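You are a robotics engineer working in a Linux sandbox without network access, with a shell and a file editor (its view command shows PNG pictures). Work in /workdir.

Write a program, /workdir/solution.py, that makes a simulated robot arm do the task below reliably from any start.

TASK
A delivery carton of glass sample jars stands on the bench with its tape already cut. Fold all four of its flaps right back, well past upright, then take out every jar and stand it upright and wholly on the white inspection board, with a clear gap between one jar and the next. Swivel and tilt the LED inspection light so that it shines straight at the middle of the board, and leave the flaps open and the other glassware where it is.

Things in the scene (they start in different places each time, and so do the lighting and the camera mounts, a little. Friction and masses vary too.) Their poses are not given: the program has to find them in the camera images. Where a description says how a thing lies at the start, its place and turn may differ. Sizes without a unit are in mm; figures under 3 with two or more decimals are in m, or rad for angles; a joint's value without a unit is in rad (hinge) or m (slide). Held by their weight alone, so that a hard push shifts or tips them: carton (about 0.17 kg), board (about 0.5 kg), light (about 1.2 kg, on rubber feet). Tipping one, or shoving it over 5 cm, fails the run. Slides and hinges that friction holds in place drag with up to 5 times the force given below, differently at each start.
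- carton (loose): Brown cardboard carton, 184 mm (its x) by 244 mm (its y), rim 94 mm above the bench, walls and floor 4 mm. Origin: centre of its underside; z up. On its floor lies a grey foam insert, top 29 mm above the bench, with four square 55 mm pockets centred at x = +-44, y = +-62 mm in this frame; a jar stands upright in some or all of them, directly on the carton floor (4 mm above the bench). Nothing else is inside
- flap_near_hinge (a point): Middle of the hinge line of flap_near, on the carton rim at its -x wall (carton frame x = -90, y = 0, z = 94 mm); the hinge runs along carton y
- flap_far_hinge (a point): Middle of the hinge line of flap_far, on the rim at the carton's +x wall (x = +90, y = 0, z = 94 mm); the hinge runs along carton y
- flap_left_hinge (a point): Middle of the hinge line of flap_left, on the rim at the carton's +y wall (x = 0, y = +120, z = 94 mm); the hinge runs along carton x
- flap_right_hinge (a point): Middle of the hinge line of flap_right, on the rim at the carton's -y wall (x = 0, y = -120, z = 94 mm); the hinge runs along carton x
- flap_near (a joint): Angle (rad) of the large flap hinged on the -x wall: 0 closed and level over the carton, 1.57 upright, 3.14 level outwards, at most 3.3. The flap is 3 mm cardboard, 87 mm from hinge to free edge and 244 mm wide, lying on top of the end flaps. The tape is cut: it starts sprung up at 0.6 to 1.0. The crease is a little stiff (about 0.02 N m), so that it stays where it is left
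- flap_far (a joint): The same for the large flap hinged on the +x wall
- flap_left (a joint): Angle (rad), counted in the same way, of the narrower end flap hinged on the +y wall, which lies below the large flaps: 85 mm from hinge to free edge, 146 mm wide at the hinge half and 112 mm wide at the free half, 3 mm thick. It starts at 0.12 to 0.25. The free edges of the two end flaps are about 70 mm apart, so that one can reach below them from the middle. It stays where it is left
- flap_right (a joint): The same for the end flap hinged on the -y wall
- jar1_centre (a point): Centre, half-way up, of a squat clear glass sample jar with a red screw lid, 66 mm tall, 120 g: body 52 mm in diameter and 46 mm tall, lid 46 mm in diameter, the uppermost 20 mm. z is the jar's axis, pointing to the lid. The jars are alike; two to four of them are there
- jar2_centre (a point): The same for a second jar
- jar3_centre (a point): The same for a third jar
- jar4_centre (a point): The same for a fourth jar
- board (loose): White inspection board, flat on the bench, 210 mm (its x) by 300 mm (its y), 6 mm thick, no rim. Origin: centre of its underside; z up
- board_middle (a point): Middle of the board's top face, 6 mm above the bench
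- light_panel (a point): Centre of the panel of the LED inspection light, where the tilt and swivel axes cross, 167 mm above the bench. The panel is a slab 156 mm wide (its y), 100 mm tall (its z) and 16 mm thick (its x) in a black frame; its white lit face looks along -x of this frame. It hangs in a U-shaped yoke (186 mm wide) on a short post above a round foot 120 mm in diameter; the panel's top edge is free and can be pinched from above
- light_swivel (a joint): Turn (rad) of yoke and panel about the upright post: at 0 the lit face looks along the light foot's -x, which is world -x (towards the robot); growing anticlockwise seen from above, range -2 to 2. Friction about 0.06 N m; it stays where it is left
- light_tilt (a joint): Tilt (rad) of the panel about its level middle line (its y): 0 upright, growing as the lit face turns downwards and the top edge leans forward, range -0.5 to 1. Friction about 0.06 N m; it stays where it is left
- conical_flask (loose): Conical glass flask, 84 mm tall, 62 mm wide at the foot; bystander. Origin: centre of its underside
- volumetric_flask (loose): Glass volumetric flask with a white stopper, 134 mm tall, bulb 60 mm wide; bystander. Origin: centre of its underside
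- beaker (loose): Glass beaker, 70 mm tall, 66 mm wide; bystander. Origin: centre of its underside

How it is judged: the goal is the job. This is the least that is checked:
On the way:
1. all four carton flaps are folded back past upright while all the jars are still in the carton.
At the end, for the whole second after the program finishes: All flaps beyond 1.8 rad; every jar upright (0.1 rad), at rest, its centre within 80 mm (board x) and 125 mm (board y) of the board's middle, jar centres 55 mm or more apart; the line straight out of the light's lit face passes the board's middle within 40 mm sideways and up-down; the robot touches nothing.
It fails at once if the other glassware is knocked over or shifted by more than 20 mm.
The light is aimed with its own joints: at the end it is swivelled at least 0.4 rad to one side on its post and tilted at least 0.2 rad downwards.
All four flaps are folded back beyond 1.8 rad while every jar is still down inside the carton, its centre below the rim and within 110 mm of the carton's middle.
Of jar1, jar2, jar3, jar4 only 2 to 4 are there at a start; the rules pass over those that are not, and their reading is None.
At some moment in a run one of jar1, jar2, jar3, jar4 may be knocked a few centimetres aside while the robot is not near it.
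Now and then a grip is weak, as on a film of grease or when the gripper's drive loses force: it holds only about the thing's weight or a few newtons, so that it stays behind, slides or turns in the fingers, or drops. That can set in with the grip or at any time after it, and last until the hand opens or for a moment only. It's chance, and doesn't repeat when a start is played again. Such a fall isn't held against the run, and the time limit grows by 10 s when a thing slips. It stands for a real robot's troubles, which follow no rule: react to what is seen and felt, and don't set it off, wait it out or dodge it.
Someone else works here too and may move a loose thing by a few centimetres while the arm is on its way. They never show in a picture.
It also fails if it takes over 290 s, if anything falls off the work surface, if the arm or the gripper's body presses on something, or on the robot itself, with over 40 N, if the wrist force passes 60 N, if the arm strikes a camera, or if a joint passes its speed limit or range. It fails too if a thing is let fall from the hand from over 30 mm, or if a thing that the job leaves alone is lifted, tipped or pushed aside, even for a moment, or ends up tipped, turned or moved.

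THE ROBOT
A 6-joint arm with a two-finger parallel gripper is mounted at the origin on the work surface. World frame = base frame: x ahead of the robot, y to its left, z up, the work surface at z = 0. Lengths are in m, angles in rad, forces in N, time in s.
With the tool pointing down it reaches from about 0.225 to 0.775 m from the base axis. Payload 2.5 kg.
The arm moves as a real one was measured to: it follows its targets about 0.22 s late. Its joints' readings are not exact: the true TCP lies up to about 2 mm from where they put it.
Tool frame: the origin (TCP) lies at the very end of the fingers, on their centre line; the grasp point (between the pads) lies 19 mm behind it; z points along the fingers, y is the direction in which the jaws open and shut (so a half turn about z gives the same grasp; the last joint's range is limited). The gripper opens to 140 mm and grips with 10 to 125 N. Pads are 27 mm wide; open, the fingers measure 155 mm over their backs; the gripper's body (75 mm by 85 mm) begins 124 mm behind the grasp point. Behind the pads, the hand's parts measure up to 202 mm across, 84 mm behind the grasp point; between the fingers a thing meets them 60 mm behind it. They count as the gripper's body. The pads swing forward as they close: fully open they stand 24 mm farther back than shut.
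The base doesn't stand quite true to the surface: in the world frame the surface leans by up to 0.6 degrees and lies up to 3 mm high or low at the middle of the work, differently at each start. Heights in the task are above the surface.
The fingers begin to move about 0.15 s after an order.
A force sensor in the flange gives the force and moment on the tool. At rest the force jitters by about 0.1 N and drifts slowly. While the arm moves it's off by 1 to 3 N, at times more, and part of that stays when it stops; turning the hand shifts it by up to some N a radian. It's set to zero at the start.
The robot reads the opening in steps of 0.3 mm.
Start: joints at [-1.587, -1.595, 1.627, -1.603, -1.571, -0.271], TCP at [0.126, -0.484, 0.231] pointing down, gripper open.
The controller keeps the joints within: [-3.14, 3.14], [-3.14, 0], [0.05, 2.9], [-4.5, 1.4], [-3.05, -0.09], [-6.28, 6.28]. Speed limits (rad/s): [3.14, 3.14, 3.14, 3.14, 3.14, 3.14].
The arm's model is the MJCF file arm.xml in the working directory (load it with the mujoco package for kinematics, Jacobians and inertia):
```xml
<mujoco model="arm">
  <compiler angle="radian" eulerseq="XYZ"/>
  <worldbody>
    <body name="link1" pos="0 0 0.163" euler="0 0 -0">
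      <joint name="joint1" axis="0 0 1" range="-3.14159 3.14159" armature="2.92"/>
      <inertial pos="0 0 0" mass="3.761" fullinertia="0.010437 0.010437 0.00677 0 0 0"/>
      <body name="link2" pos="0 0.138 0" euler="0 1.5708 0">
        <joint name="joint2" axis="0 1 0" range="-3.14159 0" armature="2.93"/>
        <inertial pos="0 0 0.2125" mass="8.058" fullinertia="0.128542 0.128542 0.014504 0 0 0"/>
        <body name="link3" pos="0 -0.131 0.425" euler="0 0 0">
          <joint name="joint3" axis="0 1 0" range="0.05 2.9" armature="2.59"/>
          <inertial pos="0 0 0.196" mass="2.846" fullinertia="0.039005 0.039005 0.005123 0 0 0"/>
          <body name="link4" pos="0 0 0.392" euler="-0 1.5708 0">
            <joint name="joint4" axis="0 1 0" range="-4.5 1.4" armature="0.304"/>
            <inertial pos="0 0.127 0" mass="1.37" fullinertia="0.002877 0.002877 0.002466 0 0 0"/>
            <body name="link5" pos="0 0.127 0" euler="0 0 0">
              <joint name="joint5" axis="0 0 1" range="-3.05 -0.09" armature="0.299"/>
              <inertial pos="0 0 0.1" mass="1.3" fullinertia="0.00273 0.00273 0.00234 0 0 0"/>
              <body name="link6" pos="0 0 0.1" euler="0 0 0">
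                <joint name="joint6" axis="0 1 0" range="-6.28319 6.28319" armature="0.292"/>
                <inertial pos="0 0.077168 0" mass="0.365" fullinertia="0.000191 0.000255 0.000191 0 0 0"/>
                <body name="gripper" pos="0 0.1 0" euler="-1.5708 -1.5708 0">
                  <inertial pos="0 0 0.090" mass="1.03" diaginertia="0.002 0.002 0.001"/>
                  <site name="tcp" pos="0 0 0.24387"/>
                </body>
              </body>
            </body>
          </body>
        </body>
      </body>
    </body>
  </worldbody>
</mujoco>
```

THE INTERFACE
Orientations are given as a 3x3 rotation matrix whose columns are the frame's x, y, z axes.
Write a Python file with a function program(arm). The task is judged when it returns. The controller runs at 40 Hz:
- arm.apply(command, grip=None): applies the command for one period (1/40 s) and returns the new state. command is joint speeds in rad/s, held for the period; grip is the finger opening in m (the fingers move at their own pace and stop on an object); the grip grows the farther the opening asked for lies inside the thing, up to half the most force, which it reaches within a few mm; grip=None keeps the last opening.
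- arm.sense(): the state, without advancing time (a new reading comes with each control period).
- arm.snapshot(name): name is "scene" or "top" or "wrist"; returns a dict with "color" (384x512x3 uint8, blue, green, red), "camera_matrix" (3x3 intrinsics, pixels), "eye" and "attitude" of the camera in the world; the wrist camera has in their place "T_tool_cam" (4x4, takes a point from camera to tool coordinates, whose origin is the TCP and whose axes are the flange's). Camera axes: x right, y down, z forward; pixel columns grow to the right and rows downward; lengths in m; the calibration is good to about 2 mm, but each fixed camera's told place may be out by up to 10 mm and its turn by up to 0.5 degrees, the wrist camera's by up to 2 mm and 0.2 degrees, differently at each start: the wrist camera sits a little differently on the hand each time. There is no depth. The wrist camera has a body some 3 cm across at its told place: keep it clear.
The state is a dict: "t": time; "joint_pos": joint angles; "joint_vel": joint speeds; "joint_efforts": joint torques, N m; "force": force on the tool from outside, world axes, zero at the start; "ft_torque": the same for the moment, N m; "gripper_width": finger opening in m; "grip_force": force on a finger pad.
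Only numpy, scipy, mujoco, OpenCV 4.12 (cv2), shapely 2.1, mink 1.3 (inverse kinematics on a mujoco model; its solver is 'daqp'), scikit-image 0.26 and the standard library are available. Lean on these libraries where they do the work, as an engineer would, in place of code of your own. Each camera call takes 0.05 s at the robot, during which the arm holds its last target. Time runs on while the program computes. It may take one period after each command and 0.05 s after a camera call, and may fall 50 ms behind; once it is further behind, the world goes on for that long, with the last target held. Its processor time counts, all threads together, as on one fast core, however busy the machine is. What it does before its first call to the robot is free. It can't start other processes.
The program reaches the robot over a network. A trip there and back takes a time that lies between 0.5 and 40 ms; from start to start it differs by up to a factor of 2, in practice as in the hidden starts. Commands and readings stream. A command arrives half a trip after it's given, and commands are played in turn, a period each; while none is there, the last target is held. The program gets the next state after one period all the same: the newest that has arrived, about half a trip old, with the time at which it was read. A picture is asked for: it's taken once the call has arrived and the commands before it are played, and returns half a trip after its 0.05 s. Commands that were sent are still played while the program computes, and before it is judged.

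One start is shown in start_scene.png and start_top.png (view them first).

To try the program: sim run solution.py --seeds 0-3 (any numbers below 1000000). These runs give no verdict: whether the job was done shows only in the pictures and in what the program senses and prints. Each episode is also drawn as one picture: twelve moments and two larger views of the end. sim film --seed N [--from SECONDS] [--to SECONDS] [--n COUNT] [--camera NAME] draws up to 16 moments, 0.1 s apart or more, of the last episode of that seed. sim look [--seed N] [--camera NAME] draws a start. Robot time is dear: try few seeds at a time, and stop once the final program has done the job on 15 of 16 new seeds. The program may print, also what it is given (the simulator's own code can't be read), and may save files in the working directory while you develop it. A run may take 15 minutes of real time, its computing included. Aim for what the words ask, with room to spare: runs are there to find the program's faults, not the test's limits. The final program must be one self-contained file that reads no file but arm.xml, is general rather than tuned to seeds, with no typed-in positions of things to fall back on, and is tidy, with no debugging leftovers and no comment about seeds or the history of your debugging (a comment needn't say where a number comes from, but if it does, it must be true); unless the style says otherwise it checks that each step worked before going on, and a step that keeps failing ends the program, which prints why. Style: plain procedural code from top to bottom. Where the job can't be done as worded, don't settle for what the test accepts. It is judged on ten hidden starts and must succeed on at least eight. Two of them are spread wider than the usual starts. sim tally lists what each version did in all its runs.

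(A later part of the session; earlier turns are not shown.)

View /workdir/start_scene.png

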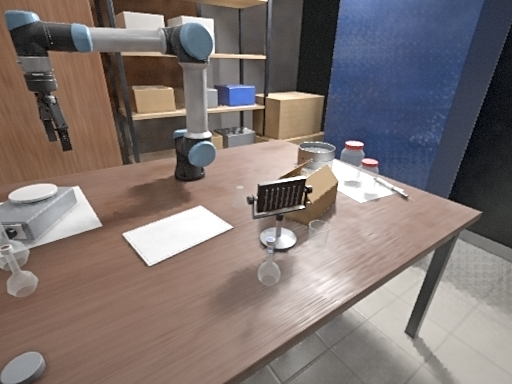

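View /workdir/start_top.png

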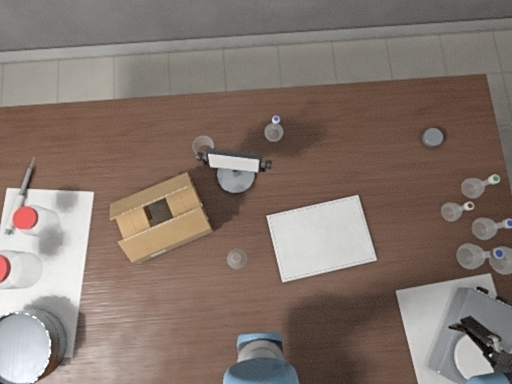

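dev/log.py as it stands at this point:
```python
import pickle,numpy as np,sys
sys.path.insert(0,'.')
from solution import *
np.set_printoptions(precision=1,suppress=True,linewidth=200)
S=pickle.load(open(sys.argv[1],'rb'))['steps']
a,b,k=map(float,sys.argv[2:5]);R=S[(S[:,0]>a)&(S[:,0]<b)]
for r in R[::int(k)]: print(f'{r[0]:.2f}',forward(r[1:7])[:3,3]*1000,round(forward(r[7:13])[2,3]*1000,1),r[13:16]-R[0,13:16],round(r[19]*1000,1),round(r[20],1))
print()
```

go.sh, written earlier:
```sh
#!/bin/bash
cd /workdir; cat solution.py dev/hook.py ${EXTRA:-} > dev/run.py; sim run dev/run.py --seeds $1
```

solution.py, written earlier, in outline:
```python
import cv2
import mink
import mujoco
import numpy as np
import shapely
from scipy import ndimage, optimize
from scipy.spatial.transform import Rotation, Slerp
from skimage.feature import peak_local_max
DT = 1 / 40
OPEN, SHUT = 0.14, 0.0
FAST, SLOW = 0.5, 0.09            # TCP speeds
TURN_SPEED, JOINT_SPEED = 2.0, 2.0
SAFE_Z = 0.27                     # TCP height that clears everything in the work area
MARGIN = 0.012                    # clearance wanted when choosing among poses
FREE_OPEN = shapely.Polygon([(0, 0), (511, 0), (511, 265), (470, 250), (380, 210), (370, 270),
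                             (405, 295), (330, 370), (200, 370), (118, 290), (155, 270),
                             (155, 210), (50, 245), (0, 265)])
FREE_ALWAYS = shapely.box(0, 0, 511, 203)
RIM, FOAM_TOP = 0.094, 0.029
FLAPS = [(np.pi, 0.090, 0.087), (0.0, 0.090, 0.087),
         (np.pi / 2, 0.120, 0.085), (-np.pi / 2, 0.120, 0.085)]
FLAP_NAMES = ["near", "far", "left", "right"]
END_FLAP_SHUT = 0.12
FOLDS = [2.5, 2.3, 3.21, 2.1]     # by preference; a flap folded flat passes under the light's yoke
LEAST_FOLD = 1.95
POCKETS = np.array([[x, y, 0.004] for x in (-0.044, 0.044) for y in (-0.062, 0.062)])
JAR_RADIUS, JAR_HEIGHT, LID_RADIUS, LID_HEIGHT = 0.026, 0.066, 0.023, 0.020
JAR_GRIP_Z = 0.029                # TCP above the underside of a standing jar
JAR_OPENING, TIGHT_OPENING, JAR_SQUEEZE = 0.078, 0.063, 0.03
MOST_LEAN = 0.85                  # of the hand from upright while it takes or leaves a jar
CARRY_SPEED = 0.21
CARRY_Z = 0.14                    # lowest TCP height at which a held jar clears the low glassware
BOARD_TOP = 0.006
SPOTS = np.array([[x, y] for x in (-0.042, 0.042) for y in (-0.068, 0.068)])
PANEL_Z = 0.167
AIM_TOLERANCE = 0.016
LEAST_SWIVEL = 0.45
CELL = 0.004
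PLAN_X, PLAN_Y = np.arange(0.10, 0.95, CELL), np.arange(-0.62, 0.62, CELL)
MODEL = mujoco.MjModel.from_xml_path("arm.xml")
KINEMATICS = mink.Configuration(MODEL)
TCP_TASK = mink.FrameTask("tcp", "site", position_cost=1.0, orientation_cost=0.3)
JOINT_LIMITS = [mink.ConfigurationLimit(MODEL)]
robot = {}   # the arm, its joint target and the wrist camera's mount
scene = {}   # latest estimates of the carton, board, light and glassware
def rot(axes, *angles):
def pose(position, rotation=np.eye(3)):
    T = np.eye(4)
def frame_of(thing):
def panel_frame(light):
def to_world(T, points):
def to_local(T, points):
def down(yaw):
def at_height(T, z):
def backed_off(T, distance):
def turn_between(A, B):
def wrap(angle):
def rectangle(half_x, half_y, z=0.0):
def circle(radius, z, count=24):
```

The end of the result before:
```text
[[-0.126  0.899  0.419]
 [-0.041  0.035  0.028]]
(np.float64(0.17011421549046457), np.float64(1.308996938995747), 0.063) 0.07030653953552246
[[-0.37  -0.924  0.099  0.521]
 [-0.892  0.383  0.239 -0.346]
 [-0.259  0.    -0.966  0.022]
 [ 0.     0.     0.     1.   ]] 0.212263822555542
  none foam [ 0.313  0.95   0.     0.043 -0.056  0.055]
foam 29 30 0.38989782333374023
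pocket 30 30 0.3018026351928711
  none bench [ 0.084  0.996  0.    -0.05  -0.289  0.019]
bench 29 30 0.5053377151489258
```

```bash
cd /workdir; mkdir -p data/old; mv data/run_* data/old; time dev/go.sh 200-207 > b1.txt; grep -v -E "fold_flap|choose_grip|set_down|np.True_" b1.txt | awk '/look_at_carton/{c++; if(c>1 && !f){last=$0; next}} /^seed/{c=0} /flaps folded/{print last} {print}'
```

```text
seed 200: ran (170.47 s, 9.57 s of it while the program computed)
  peaks (forces smoothed over 0.04 s; joint_speed as a share of its limit): {'wrist_N': 19.55, 'joint_speed': 0.63}
  printed:
       3.4 look_at_board [ 0.595 -0.328 -0.    -0.087]
       5.2 look_at_light (array([ 0.629, -0.021,  0.001, -0.206, -0.085]), array([1.46, 0.48]))
       7.1 look_at_carton [0.534 0.249 0.005 0.095 0.932 0.781 0.12  0.12 ]
      52.9 look_at_carton [0.534 0.249 0.003 0.097 2.44  2.515 2.477 3.187]
      52.9 flaps folded back to [2.44 2.52 2.48 3.19]
      71.6 jars_by_board ([array([ 0.045, -0.066])], 0)
      84.4 fit_edges 0.62
      93.0 jars_by_board ([array([-0.041, -0.067]), array([ 0.044, -0.066])], 0)
     114.1 jars_by_board ([array([-0.041, -0.067]), array([0.043, 0.072]), array([ 0.044, -0.066])], 0)
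     126.4 fit_edges 0.57
     135.2 jars_by_board ([array([-0.043,  0.07 ]), array([-0.041, -0.067]), array([0.043, 0.072]), array([ 0.045, -0.066])], 0)
     139.1 look_at_light (array([ 0.628, -0.022,  0.001, -0.207, -0.089]), array([1.46, 0.48]))
     141.2 fit_edges 0.53
     152.4 look_at_light (array([ 0.63 , -0.021,  0.001,  1.511,  0.483]), array([1.46, 0.48]))
     155.3 fit_edges 0.2
     163.1 look_at_light (array([ 0.629, -0.02 ,  0.001,  1.487,  0.482]), array([1.46, 0.48]))
     169.1 jars_by_board ([array([-0.043,  0.071]), array([-0.041, -0.067]), array([0.043, 0.072]), array([ 0.045, -0.066])], 0)
     169.1 done: 4 jars on the board, light within 9 mm of its middle
     169.1 grip dips at []
     169.2 saved data/run_524_236.pkl
seed 201: ran (135.08 s, 7.93 s of it while the program computed)
  peaks (forces smoothed over 0.04 s; joint_speed as a share of its limit): {'wrist_N': 15.63, 'joint_speed': 0.63}; upsets: ['jar2 knocked at 13.9 s']
  printed:
       3.3 look_at_board [ 0.462 -0.276 -0.006  0.041]
       4.9 look_at_light (array([ 0.678, -0.109, -0.002, -0.376, -0.174]), array([0.66, 0.55]))
       7.1 look_at_carton [0.47  0.248 0.003 0.488 0.762 0.834 0.12  0.12 ]
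      52.1 look_at_carton [ 0.471  0.248 -0.001  0.49   2.449  2.521  2.495  2.489]
      52.1 flaps folded back to [2.45 2.52 2.5  2.49]
      61.7 fit_edges 0.58
      70.8 jars_by_board ([array([-0.04 , -0.069])], 0)
      91.2 jars_by_board ([array([-0.04 , -0.069]), array([ 0.045, -0.068])], 0)
     102.7 fit_edges 0.56
     111.6 jars_by_board ([array([-0.041,  0.068]), array([-0.04 , -0.069]), array([ 0.044, -0.068])], 0)
     115.9 look_at_light (array([ 0.676, -0.109, -0.002, -0.376, -0.185]), array([0.66, 0.55]))
     128.3 look_at_light (array([ 0.679, -0.109, -0.002,  0.674,  0.56 ]), array([0.65, 0.54]))
     133.8 jars_by_board ([array([-0.041,  0.068]), array([-0.04 , -0.069]), array([ 0.044, -0.068])], 0)
     133.8 done: 3 jars on the board, light within 7 mm of its middle
     133.8 grip dips at []
     133.8 saved data/run_464_248.pkl
seed 202: ran (137.93 s, 9.35 s of it while the program computed)
  peaks (forces smoothed over 0.04 s; joint_speed as a share of its limit): {'wrist_N': 19.98, 'joint_speed': 0.63}; upsets: ['jar1 knocked at 35.5 s']
  printed:
       3.3 look_at_board [ 0.418 -0.247 -0.004  0.278]
       4.9 look_at_light (array([ 0.632, -0.062, -0.002, -0.317, -0.083]), array([0.71, 0.52]))
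       7.0 look_at_carton [0.452 0.253 0.004 0.44  0.597 0.804 0.12  0.12 ]
      53.5 look_at_carton [ 0.452  0.255 -0.     0.435  2.489  2.497  2.518  2.502]
      53.5 flaps folded back to [2.49 2.5  2.52 2.5 ]
      72.8 jars_by_board ([array([-0.04, -0.07])], 0)
      93.9 jars_by_board ([array([-0.04, -0.07]), array([ 0.045, -0.069])], 0)
     105.8 fit_edges 0.55
     114.9 jars_by_board ([array([-0.042,  0.069]), array([-0.041, -0.07 ]), array([ 0.045, -0.069])], 0)
     119.1 look_at_light (array([ 0.631, -0.061, -0.002, -0.316, -0.097]), array([0.72, 0.52]))
     131.1 look_at_light (array([ 0.633, -0.063, -0.002,  0.729,  0.531]), array([0.71, 0.52]))
     136.6 jars_by_board ([array([-0.042,  0.069]), array([-0.041, -0.07 ]), array([ 0.045, -0.069])], 0)
     136.6 done: 3 jars on the board, light within 7 mm of its middle
     136.6 grip dips at []
     136.6 saved data/run_452_244.pkl
seed 203: ran (154.79 s, 8.89 s of it while the program computed)
  peaks (forces smoothed over 0.04 s; joint_speed as a share of its limit): {'wrist_N': 24.98, 'joint_speed': 0.63}; upsets: ['jar4 knocked at 15.2 s', 'board was moved 23 mm at 59.6 s']
  printed:
       3.1 look_at_board [ 0.396 -0.227 -0.001 -0.041]
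       4.7 look_at_light (array([ 0.647, -0.146,  0.003,  0.356,  0.011]), array([0.45, 0.56]))
       6.9 look_at_carton [ 0.608  0.13   0.009 -0.481  0.861  0.803  0.12   0.12 ]
      51.9 look_at_carton [ 0.608  0.13   0.004 -0.479  2.451  2.511  2.494  2.461]
      51.9 flaps folded back to [2.45 2.51 2.49 2.46]
      61.0 fit_edges 0.62
      61.0 the board has moved
      69.6 jars_by_board ([array([-0.042, -0.069])], 0)
      76.1 the grip on the jar is poor: gripping again
      90.9 jars_by_board ([array([-0.042, -0.069]), array([ 0.046, -0.068])], 0)
     102.3 fit_edges 0.55
     111.2 jars_by_board ([array([-0.041, -0.07 ]), array([-0.042,  0.069]), array([ 0.046, -0.069])], 0)
     117.6 the grip on the jar is poor: gripping again
     132.0 jars_by_board ([array([-0.042,  0.069]), array([-0.042, -0.069]), array([0.044, 0.07 ]), array([ 0.045, -0.068])], 0)
     136.6 look_at_light (array([ 0.647, -0.145,  0.003,  0.364,  0.021]), array([0.45, 0.55]))
     138.8 fit_edges 0.29
     147.8 look_at_light (array([ 0.65 , -0.146,  0.003,  0.466,  0.556]), array([0.45, 0.55]))
     153.4 jars_by_board ([array([-0.042, -0.069]), array([-0.042,  0.069]), array([0.044, 0.07 ]), array([ 0.046, -0.068])], 0)
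     153.4 done: 4 jars on the board, light within 65 mm of its middle
     153.4 grip dips at [ 76.092 117.55 ]
     153.5 saved data/run_600_140.pkl
seed 204: ran (115.87 s, 7.64 s of it while the program computed)
  peaks (forces smoothed over 0.04 s; joint_speed as a share of its limit): {'wrist_N': 16.03, 'joint_speed': 0.63}; upsets: ['jar1 knocked at 24.6 s']
  printed:
       3.2 look_at_board [ 0.564 -0.374 -0.001 -0.172]
       5.1 look_at_light (array([ 0.683, -0.039,  0.003,  0.177, -0.   ]), array([1.23, 0.44]))
       7.1 look_at_carton [ 0.503  0.176  0.007 -0.343  0.887  0.846  0.12   0.12 ]
      52.8 look_at_carton [ 0.503  0.177  0.005 -0.337  2.458  3.194  2.505  2.409]
      52.8 flaps folded back to [2.46 3.19 2.51 2.41]
      71.4 jars_by_board ([array([ 0.044, -0.066])], 0)
      92.2 jars_by_board ([array([-0.042, -0.067]), array([ 0.044, -0.066])], 0)
      96.5 look_at_light (array([ 0.684, -0.04 ,  0.003,  0.175,  0.009]), array([1.23, 0.44]))
      98.6 fit_edges 0.31
     108.5 look_at_light (array([ 0.686, -0.041,  0.003,  1.239,  0.44 ]), array([1.22, 0.44]))
     114.6 jars_by_board ([array([-0.042, -0.067]), array([ 0.044, -0.066])], 0)
     114.6 done: 2 jars on the board, light within 7 mm of its middle
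     114.6 grip dips at []
     114.6 saved data/run_508_164.pkl
seed 205: ran (159.19 s, 8.28 s of it while the program computed)
  peaks (forces smoothed over 0.04 s; joint_speed as a share of its limit): {'wrist_N': 19.95, 'joint_speed': 0.63}; upsets: ['jar1 knocked at 13.9 s', 'board was moved 21 mm at 61.1 s']
  printed:
       2.9 look_at_board [ 0.391 -0.29  -0.002 -0.318]
       4.5 look_at_light (array([ 0.654, -0.144,  0.004,  0.395, -0.166]), array([0.51, 0.51]))
       6.8 look_at_carton [0.477 0.342 0.007 0.35  0.949 0.724 0.12  0.12 ]
      52.2 look_at_carton [0.477 0.344 0.004 0.356 2.414 2.461 2.446 2.456]
      52.2 flaps folded back to [2.41 2.46 2.45 2.46]
      62.7 the board has moved
      71.5 jars_by_board ([array([ 0.044, -0.068])], 0)
      93.2 jars_by_board ([array([-0.041, -0.068]), array([ 0.045, -0.068])], 0)
     114.6 jars_by_board ([array([-0.04 , -0.068]), array([0.045, 0.071]), array([ 0.045, -0.068])], 0)
     126.8 fit_edges 0.58
     135.4 jars_by_board ([array([-0.042,  0.071]), array([-0.041, -0.067]), array([0.045, 0.071]), array([ 0.045, -0.068])], 0)
     140.1 look_at_light (array([ 0.654, -0.144,  0.004,  0.395, -0.172]), array([0.56, 0.49]))
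     142.4 fit_edges 0.53
     152.0 look_at_light (array([ 0.654, -0.144,  0.004,  0.569,  0.495]), array([0.56, 0.49]))
     157.9 jars_by_board ([array([-0.042,  0.071]), array([-0.04 , -0.067]), array([0.045, 0.071]), array([ 0.045, -0.068])], 0)
     157.9 done: 4 jars on the board, light within 3 mm of its middle
     157.9 grip dips at []
     157.9 saved data/run_472_336.pkl
seed 206: ran (157.62 s, 8.85 s of it while the program computed)
  peaks (forces smoothed over 0.04 s; joint_speed as a share of its limit): {'wrist_N': 19.96, 'joint_speed': 0.63}; upsets: ['board was moved 22 mm at 61.1 s', 'jar3 knocked at 61.8 s']
  printed:
       3.2 look_at_board [ 0.453 -0.192 -0.006  0.3  ]
       4.9 look_at_light (array([ 0.606,  0.062, -0.002,  0.221, -0.075]), array([1.03, 0.51]))
       6.7 look_at_carton [0.47  0.351 0.005 0.527 0.8   0.671 0.12  0.12 ]
      52.1 look_at_carton [ 0.471  0.351 -0.001  0.53   2.412  2.524  2.458  2.459]
      52.1 flaps folded back to [2.41 2.52 2.46 2.46]
      62.1 fit_edges 0.58
      62.1 the board has moved
      71.0 jars_by_board ([array([-0.043, -0.068])], 0)
      92.1 jars_by_board ([array([-0.042, -0.068]), array([ 0.046, -0.067])], 0)
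     103.9 fit_edges 0.51
     113.0 jars_by_board ([array([-0.042, -0.068]), array([-0.043,  0.07 ]), array([ 0.046, -0.067])], 0)
     125.3 fit_edges 0.58
     134.6 jars_by_board ([array([-0.042, -0.068]), array([-0.042,  0.07 ]), array([0.044, 0.071]), array([ 0.046, -0.067])], 0)
     138.8 look_at_light (array([ 0.607,  0.062, -0.002,  0.222, -0.071]), array([0.96, 0.53]))
     140.9 fit_edges 0.3
     150.6 fit_edges 0.55
     150.6 look_at_light (array([ 0.611,  0.063, -0.002,  0.998,  0.53 ]), array([0.95, 0.52]))
     156.3 jars_by_board ([array([-0.042, -0.068]), array([-0.043,  0.07 ]), array([0.044, 0.071]), array([ 0.046, -0.067])], 0)
     156.3 done: 4 jars on the board, light within 13 mm of its middle
     156.3 grip dips at []
     156.3 saved data/run_460_340.pkl
seed 207: ran (114.74 s, 7.38 s of it while the program computed)
  peaks (forces smoothed over 0.04 s; joint_speed as a share of its limit): {'wrist_N': 17.98, 'joint_speed': 0.63}; upsets: ['jar4 knocked at 47.5 s', 'board was moved 16 mm at 60.2 s']
  printed:
       3.2 look_at_board [ 0.578 -0.36   0.002 -0.164]
       5.0 look_at_light (array([ 0.701, -0.057,  0.006,  0.382,  0.007]), array([1.18, 0.47]))
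       6.8 look_at_carton [ 0.48   0.137  0.012 -0.446  0.685  0.958  0.12   0.12 ]
      52.5 look_at_carton [ 0.483  0.143  0.01  -0.444  2.417  2.452  2.385  2.389]
      52.5 flaps folded back to [2.42 2.45 2.39 2.39]
      62.1 the board has moved
      70.8 jars_by_board ([array([ 0.043, -0.066])], 0)
      91.3 jars_by_board ([array([-0.041, -0.064]), array([ 0.044, -0.066])], 0)
      95.7 look_at_light (array([ 0.702, -0.057,  0.006,  0.38 ,  0.009]), array([1.23, 0.48]))
      97.8 fit_edges 0.3
     107.8 look_at_light (array([ 0.7  , -0.058,  0.006,  1.226,  0.483]), array([1.23, 0.48]))
     113.4 jars_by_board ([array([-0.041, -0.064]), array([ 0.044, -0.066])], 0)
     113.4 done: 2 jars on the board, light within 2 mm of its middle
     113.4 grip dips at []
     113.4 saved data/run_468_132.pkl
seed 200 drawn, picture: /workdir/pics/film_23_200.png
seed 201 drawn, picture: /workdir/pics/film_23_201.png
seed 202 drawn, picture: /workdir/pics/film_23_202.png
seed 203 drawn, picture: /workdir/pics/film_23_203.png
seed 204 drawn, picture: /workdir/pics/film_23_204.png
seed 205 drawn, picture: /workdir/pics/film_23_205.png
seed 206 drawn, picture: /workdir/pics/film_23_206.png
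seed 207 drawn, picture: /workdir/pics/film_23_207.png
8 run

real	7m53.388s
user	0m0.048s
sys	0m0.021s
```

```bash
cd /workdir; python dev/log.py data/run_524_236.pkl 142.5 149.5 6; python - <<'EOF'
import sys;sys.path.insert(0,'.')
import pickle,glob
from solution import *
R=np.load('data/R.npy');print(np.sort(abs(R[:,16]))[:12].round(2))
out=[]
for f in ['524_236','460_340','600_140','472_336']:
    L=pickle.load(open(f'data/run_{f}.pkl','rb'));V=L['views']
    ids=[i for i,v in enumerate(V) if v['who'] in('look_at_light','turn_light')][1:4]
    row=[]
    for i in ids:
        v=V[i];sc=V[i+1]['scene'] if v['who']!='turn_light' else v['scene'];im=cv2.resize(v['image'],None,fx=2,fy=2,interpolation=cv2.INTER_CUBIC)
        for P in np.split(light_edges(sc['light'][None])[0,0],[LIT_FACE_EDGE.shape[1]]): cv2.polylines(im,[((project(v,P)*2+.5)*16).astype(np.int32)],True,(0,255,0),1,cv2.LINE_AA,4)
        row.append(im[120:560,210:810])
    out.append(np.hstack(row))
cv2.imwrite('m.png',np.vstack(out))
EOF
```

View /workdir/m.png

```text
142.52 [630.  -22.4 188.2] 187.9 [0. 0. 0.] 70.0 0.0
142.67 [630.  -22.4 188. ] 187.9 [-0.2 -0.3 -0.1] 70.0 0.0
142.82 [630.  -22.4 187.9] 187.9 [-0.5 -0.3 -0.5] 41.3 0.0
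142.97 [630.  -22.4 187.9] 187.9 [ 0.1 -0.3 -0.3] 28.1 0.0
143.12 [630.  -22.4 187.9] 187.9 [ 0.1 -0.1 -0.4] 26.0 0.0
143.27 [629.8 -22.4 188. ] 187.9 [-1.7  0.   3.8] 19.9 1.6
143.42 [629.6 -22.4 188.3] 187.9 [-4.9  0.8  7.1] 14.6 40.1
143.57 [629.6 -22.4 188.4] 187.9 [-4.6  0.7  7.5] 14.0 55.7
143.72 [629.6 -22.4 188.4] 187.9 [-4.8  0.7  7.7] 14.0 55.7
143.87 [629.6 -22.4 188.4] 187.9 [-5.   0.5  8.3] 14.0 55.7
144.02 [629.2 -22.7 188.1] 187.9 [-5.3 -2.1  4.7] 14.0 55.3
144.17 [629.  -22.7 187.9] 187.9 [-2.  -1.3  2.7] 14.0 55.4
144.32 [628.4 -22.6 187.9] 187.9 [-2.6 -2.9  2.4] 14.0 55.4
144.47 [627.8 -22.6 188. ] 187.9 [-3.3 -1.7  3.9] 14.0 55.4
144.62 [627.3 -22.7 188. ] 187.9 [-3.5 -1.8  2.6] 14.0 55.4
144.77 [626.8 -22.9 188. ] 187.8 [-2.6 -3.2  3.2] 14.0 55.5
144.92 [626.3 -23.2 188. ] 187.7 [-2.9 -2.5  4.2] 14.0 55.6
145.07 [625.9 -23.6 188. ] 187.6 [-2.7 -2.4  3.5] 14.0 55.7
145.22 [625.5 -24.1 188. ] 187.5 [-2.4 -2.2  5.5] 14.0 55.8
145.37 [625.2 -24.6 188. ] 187.4 [-2.7 -2.6  6.3] 14.0 55.9
145.52 [625.  -25.2 188. ] 187.3 [-2.4 -2.8  7.8] 14.0 56.0
145.67 [624.9 -25.9 188. ] 187.1 [-2.3 -2.3  9.9] 14.0 56.2
145.82 [624.9 -26.5 188. ] 186.9 [-3.5 -2.1 10.2] 14.0 56.4
145.97 [625.  -27.2 187.9] 186.8 [-2.5 -2.5 10.9] 14.0 56.6
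146.12 [625.1 -27.9 187.8] 186.6 [-3.4 -1.9 12.4] 14.0 56.8
146.27 [625.4 -28.7 187.7] 186.3 [-4.  -1.7 13. ] 14.0 56.8
146.42 [625.7 -29.4 187.6] 186.1 [-3.4 -2.7 14.4] 14.0 57.0
146.57 [626.2 -30.1 187.4] 185.9 [-3.9 -2.6 14.6] 14.0 57.1
146.72 [626.8 -30.8 187.2] 185.7 [-4.2 -2.3 16.1] 14.0 57.2
146.87 [627.4 -31.4 187.1] 185.6 [-5.5 -3.4 17.8] 14.0 57.4
147.02 [627.5 -31.7 187. ] 185.6 [-4.7 -2.8 19. ] 14.0 57.3
147.17 [627.5 -31.7 187. ] 185.6 [-4.6 -2.8 17.1] 14.0 57.3
147.32 [627.5 -31.7 187. ] 185.6 [-4.8 -2.7 17.2] 14.0 57.3
147.47 [627.6 -31.7 187. ] 185.6 [-4.3 -2.4 17.3] 14.0 57.3
147.62 [627.5 -31.7 187. ] 185.6 [-4.5 -2.6 17.1] 14.0 57.3
147.77 [627.5 -31.7 187. ] 185.6 [-4.6 -2.7 17. ] 14.0 57.3
147.92 [627.5 -31.7 187. ] 185.6 [-4.6 -2.6 17.3] 14.0 57.3
148.07 [627.5 -31.8 186.8] 185.6 [ 0.1 -0.1  1.5] 16.2 0.4
148.22 [627.2 -31.3 185.7] 185.6 [1.2 1.5 1. ] 26.0 0.0
148.37 [627.2 -31.3 185.6] 185.6 [1.4 1.2 1.1] 63.1 0.0
148.52 [627.2 -31.3 185.6] 185.6 [1.3 1.2 0.9] 70.0 0.0
148.67 [627.2 -31.3 185.6] 186.4 [1.4 1.3 1. ] 70.0 0.0
148.82 [627.1 -31.8 186.7] 196.3 [ 1.   2.  -0.8] 70.0 0.0
148.97 [626.8 -35.8 194.1] 215.6 [ 0.9  1.6 -1.2] 70.0 0.0
149.12 [625.9 -43.5 209.2] 236.7 [ 0.4  0.  -1.5] 70.0 0.0
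149.27 [623.6 -48.9 227.2] 261.2 [ 1.7 -0.9 -2.7] 70.0 0.0
149.42 [622.7 -50.2 247.8] 269.9 [1.4 0.4 0.1] 70.0 0.0

[0.28 0.33 0.36 0.4  0.41 0.44 0.48 0.5  0.53 0.54 0.56 0.56]
```

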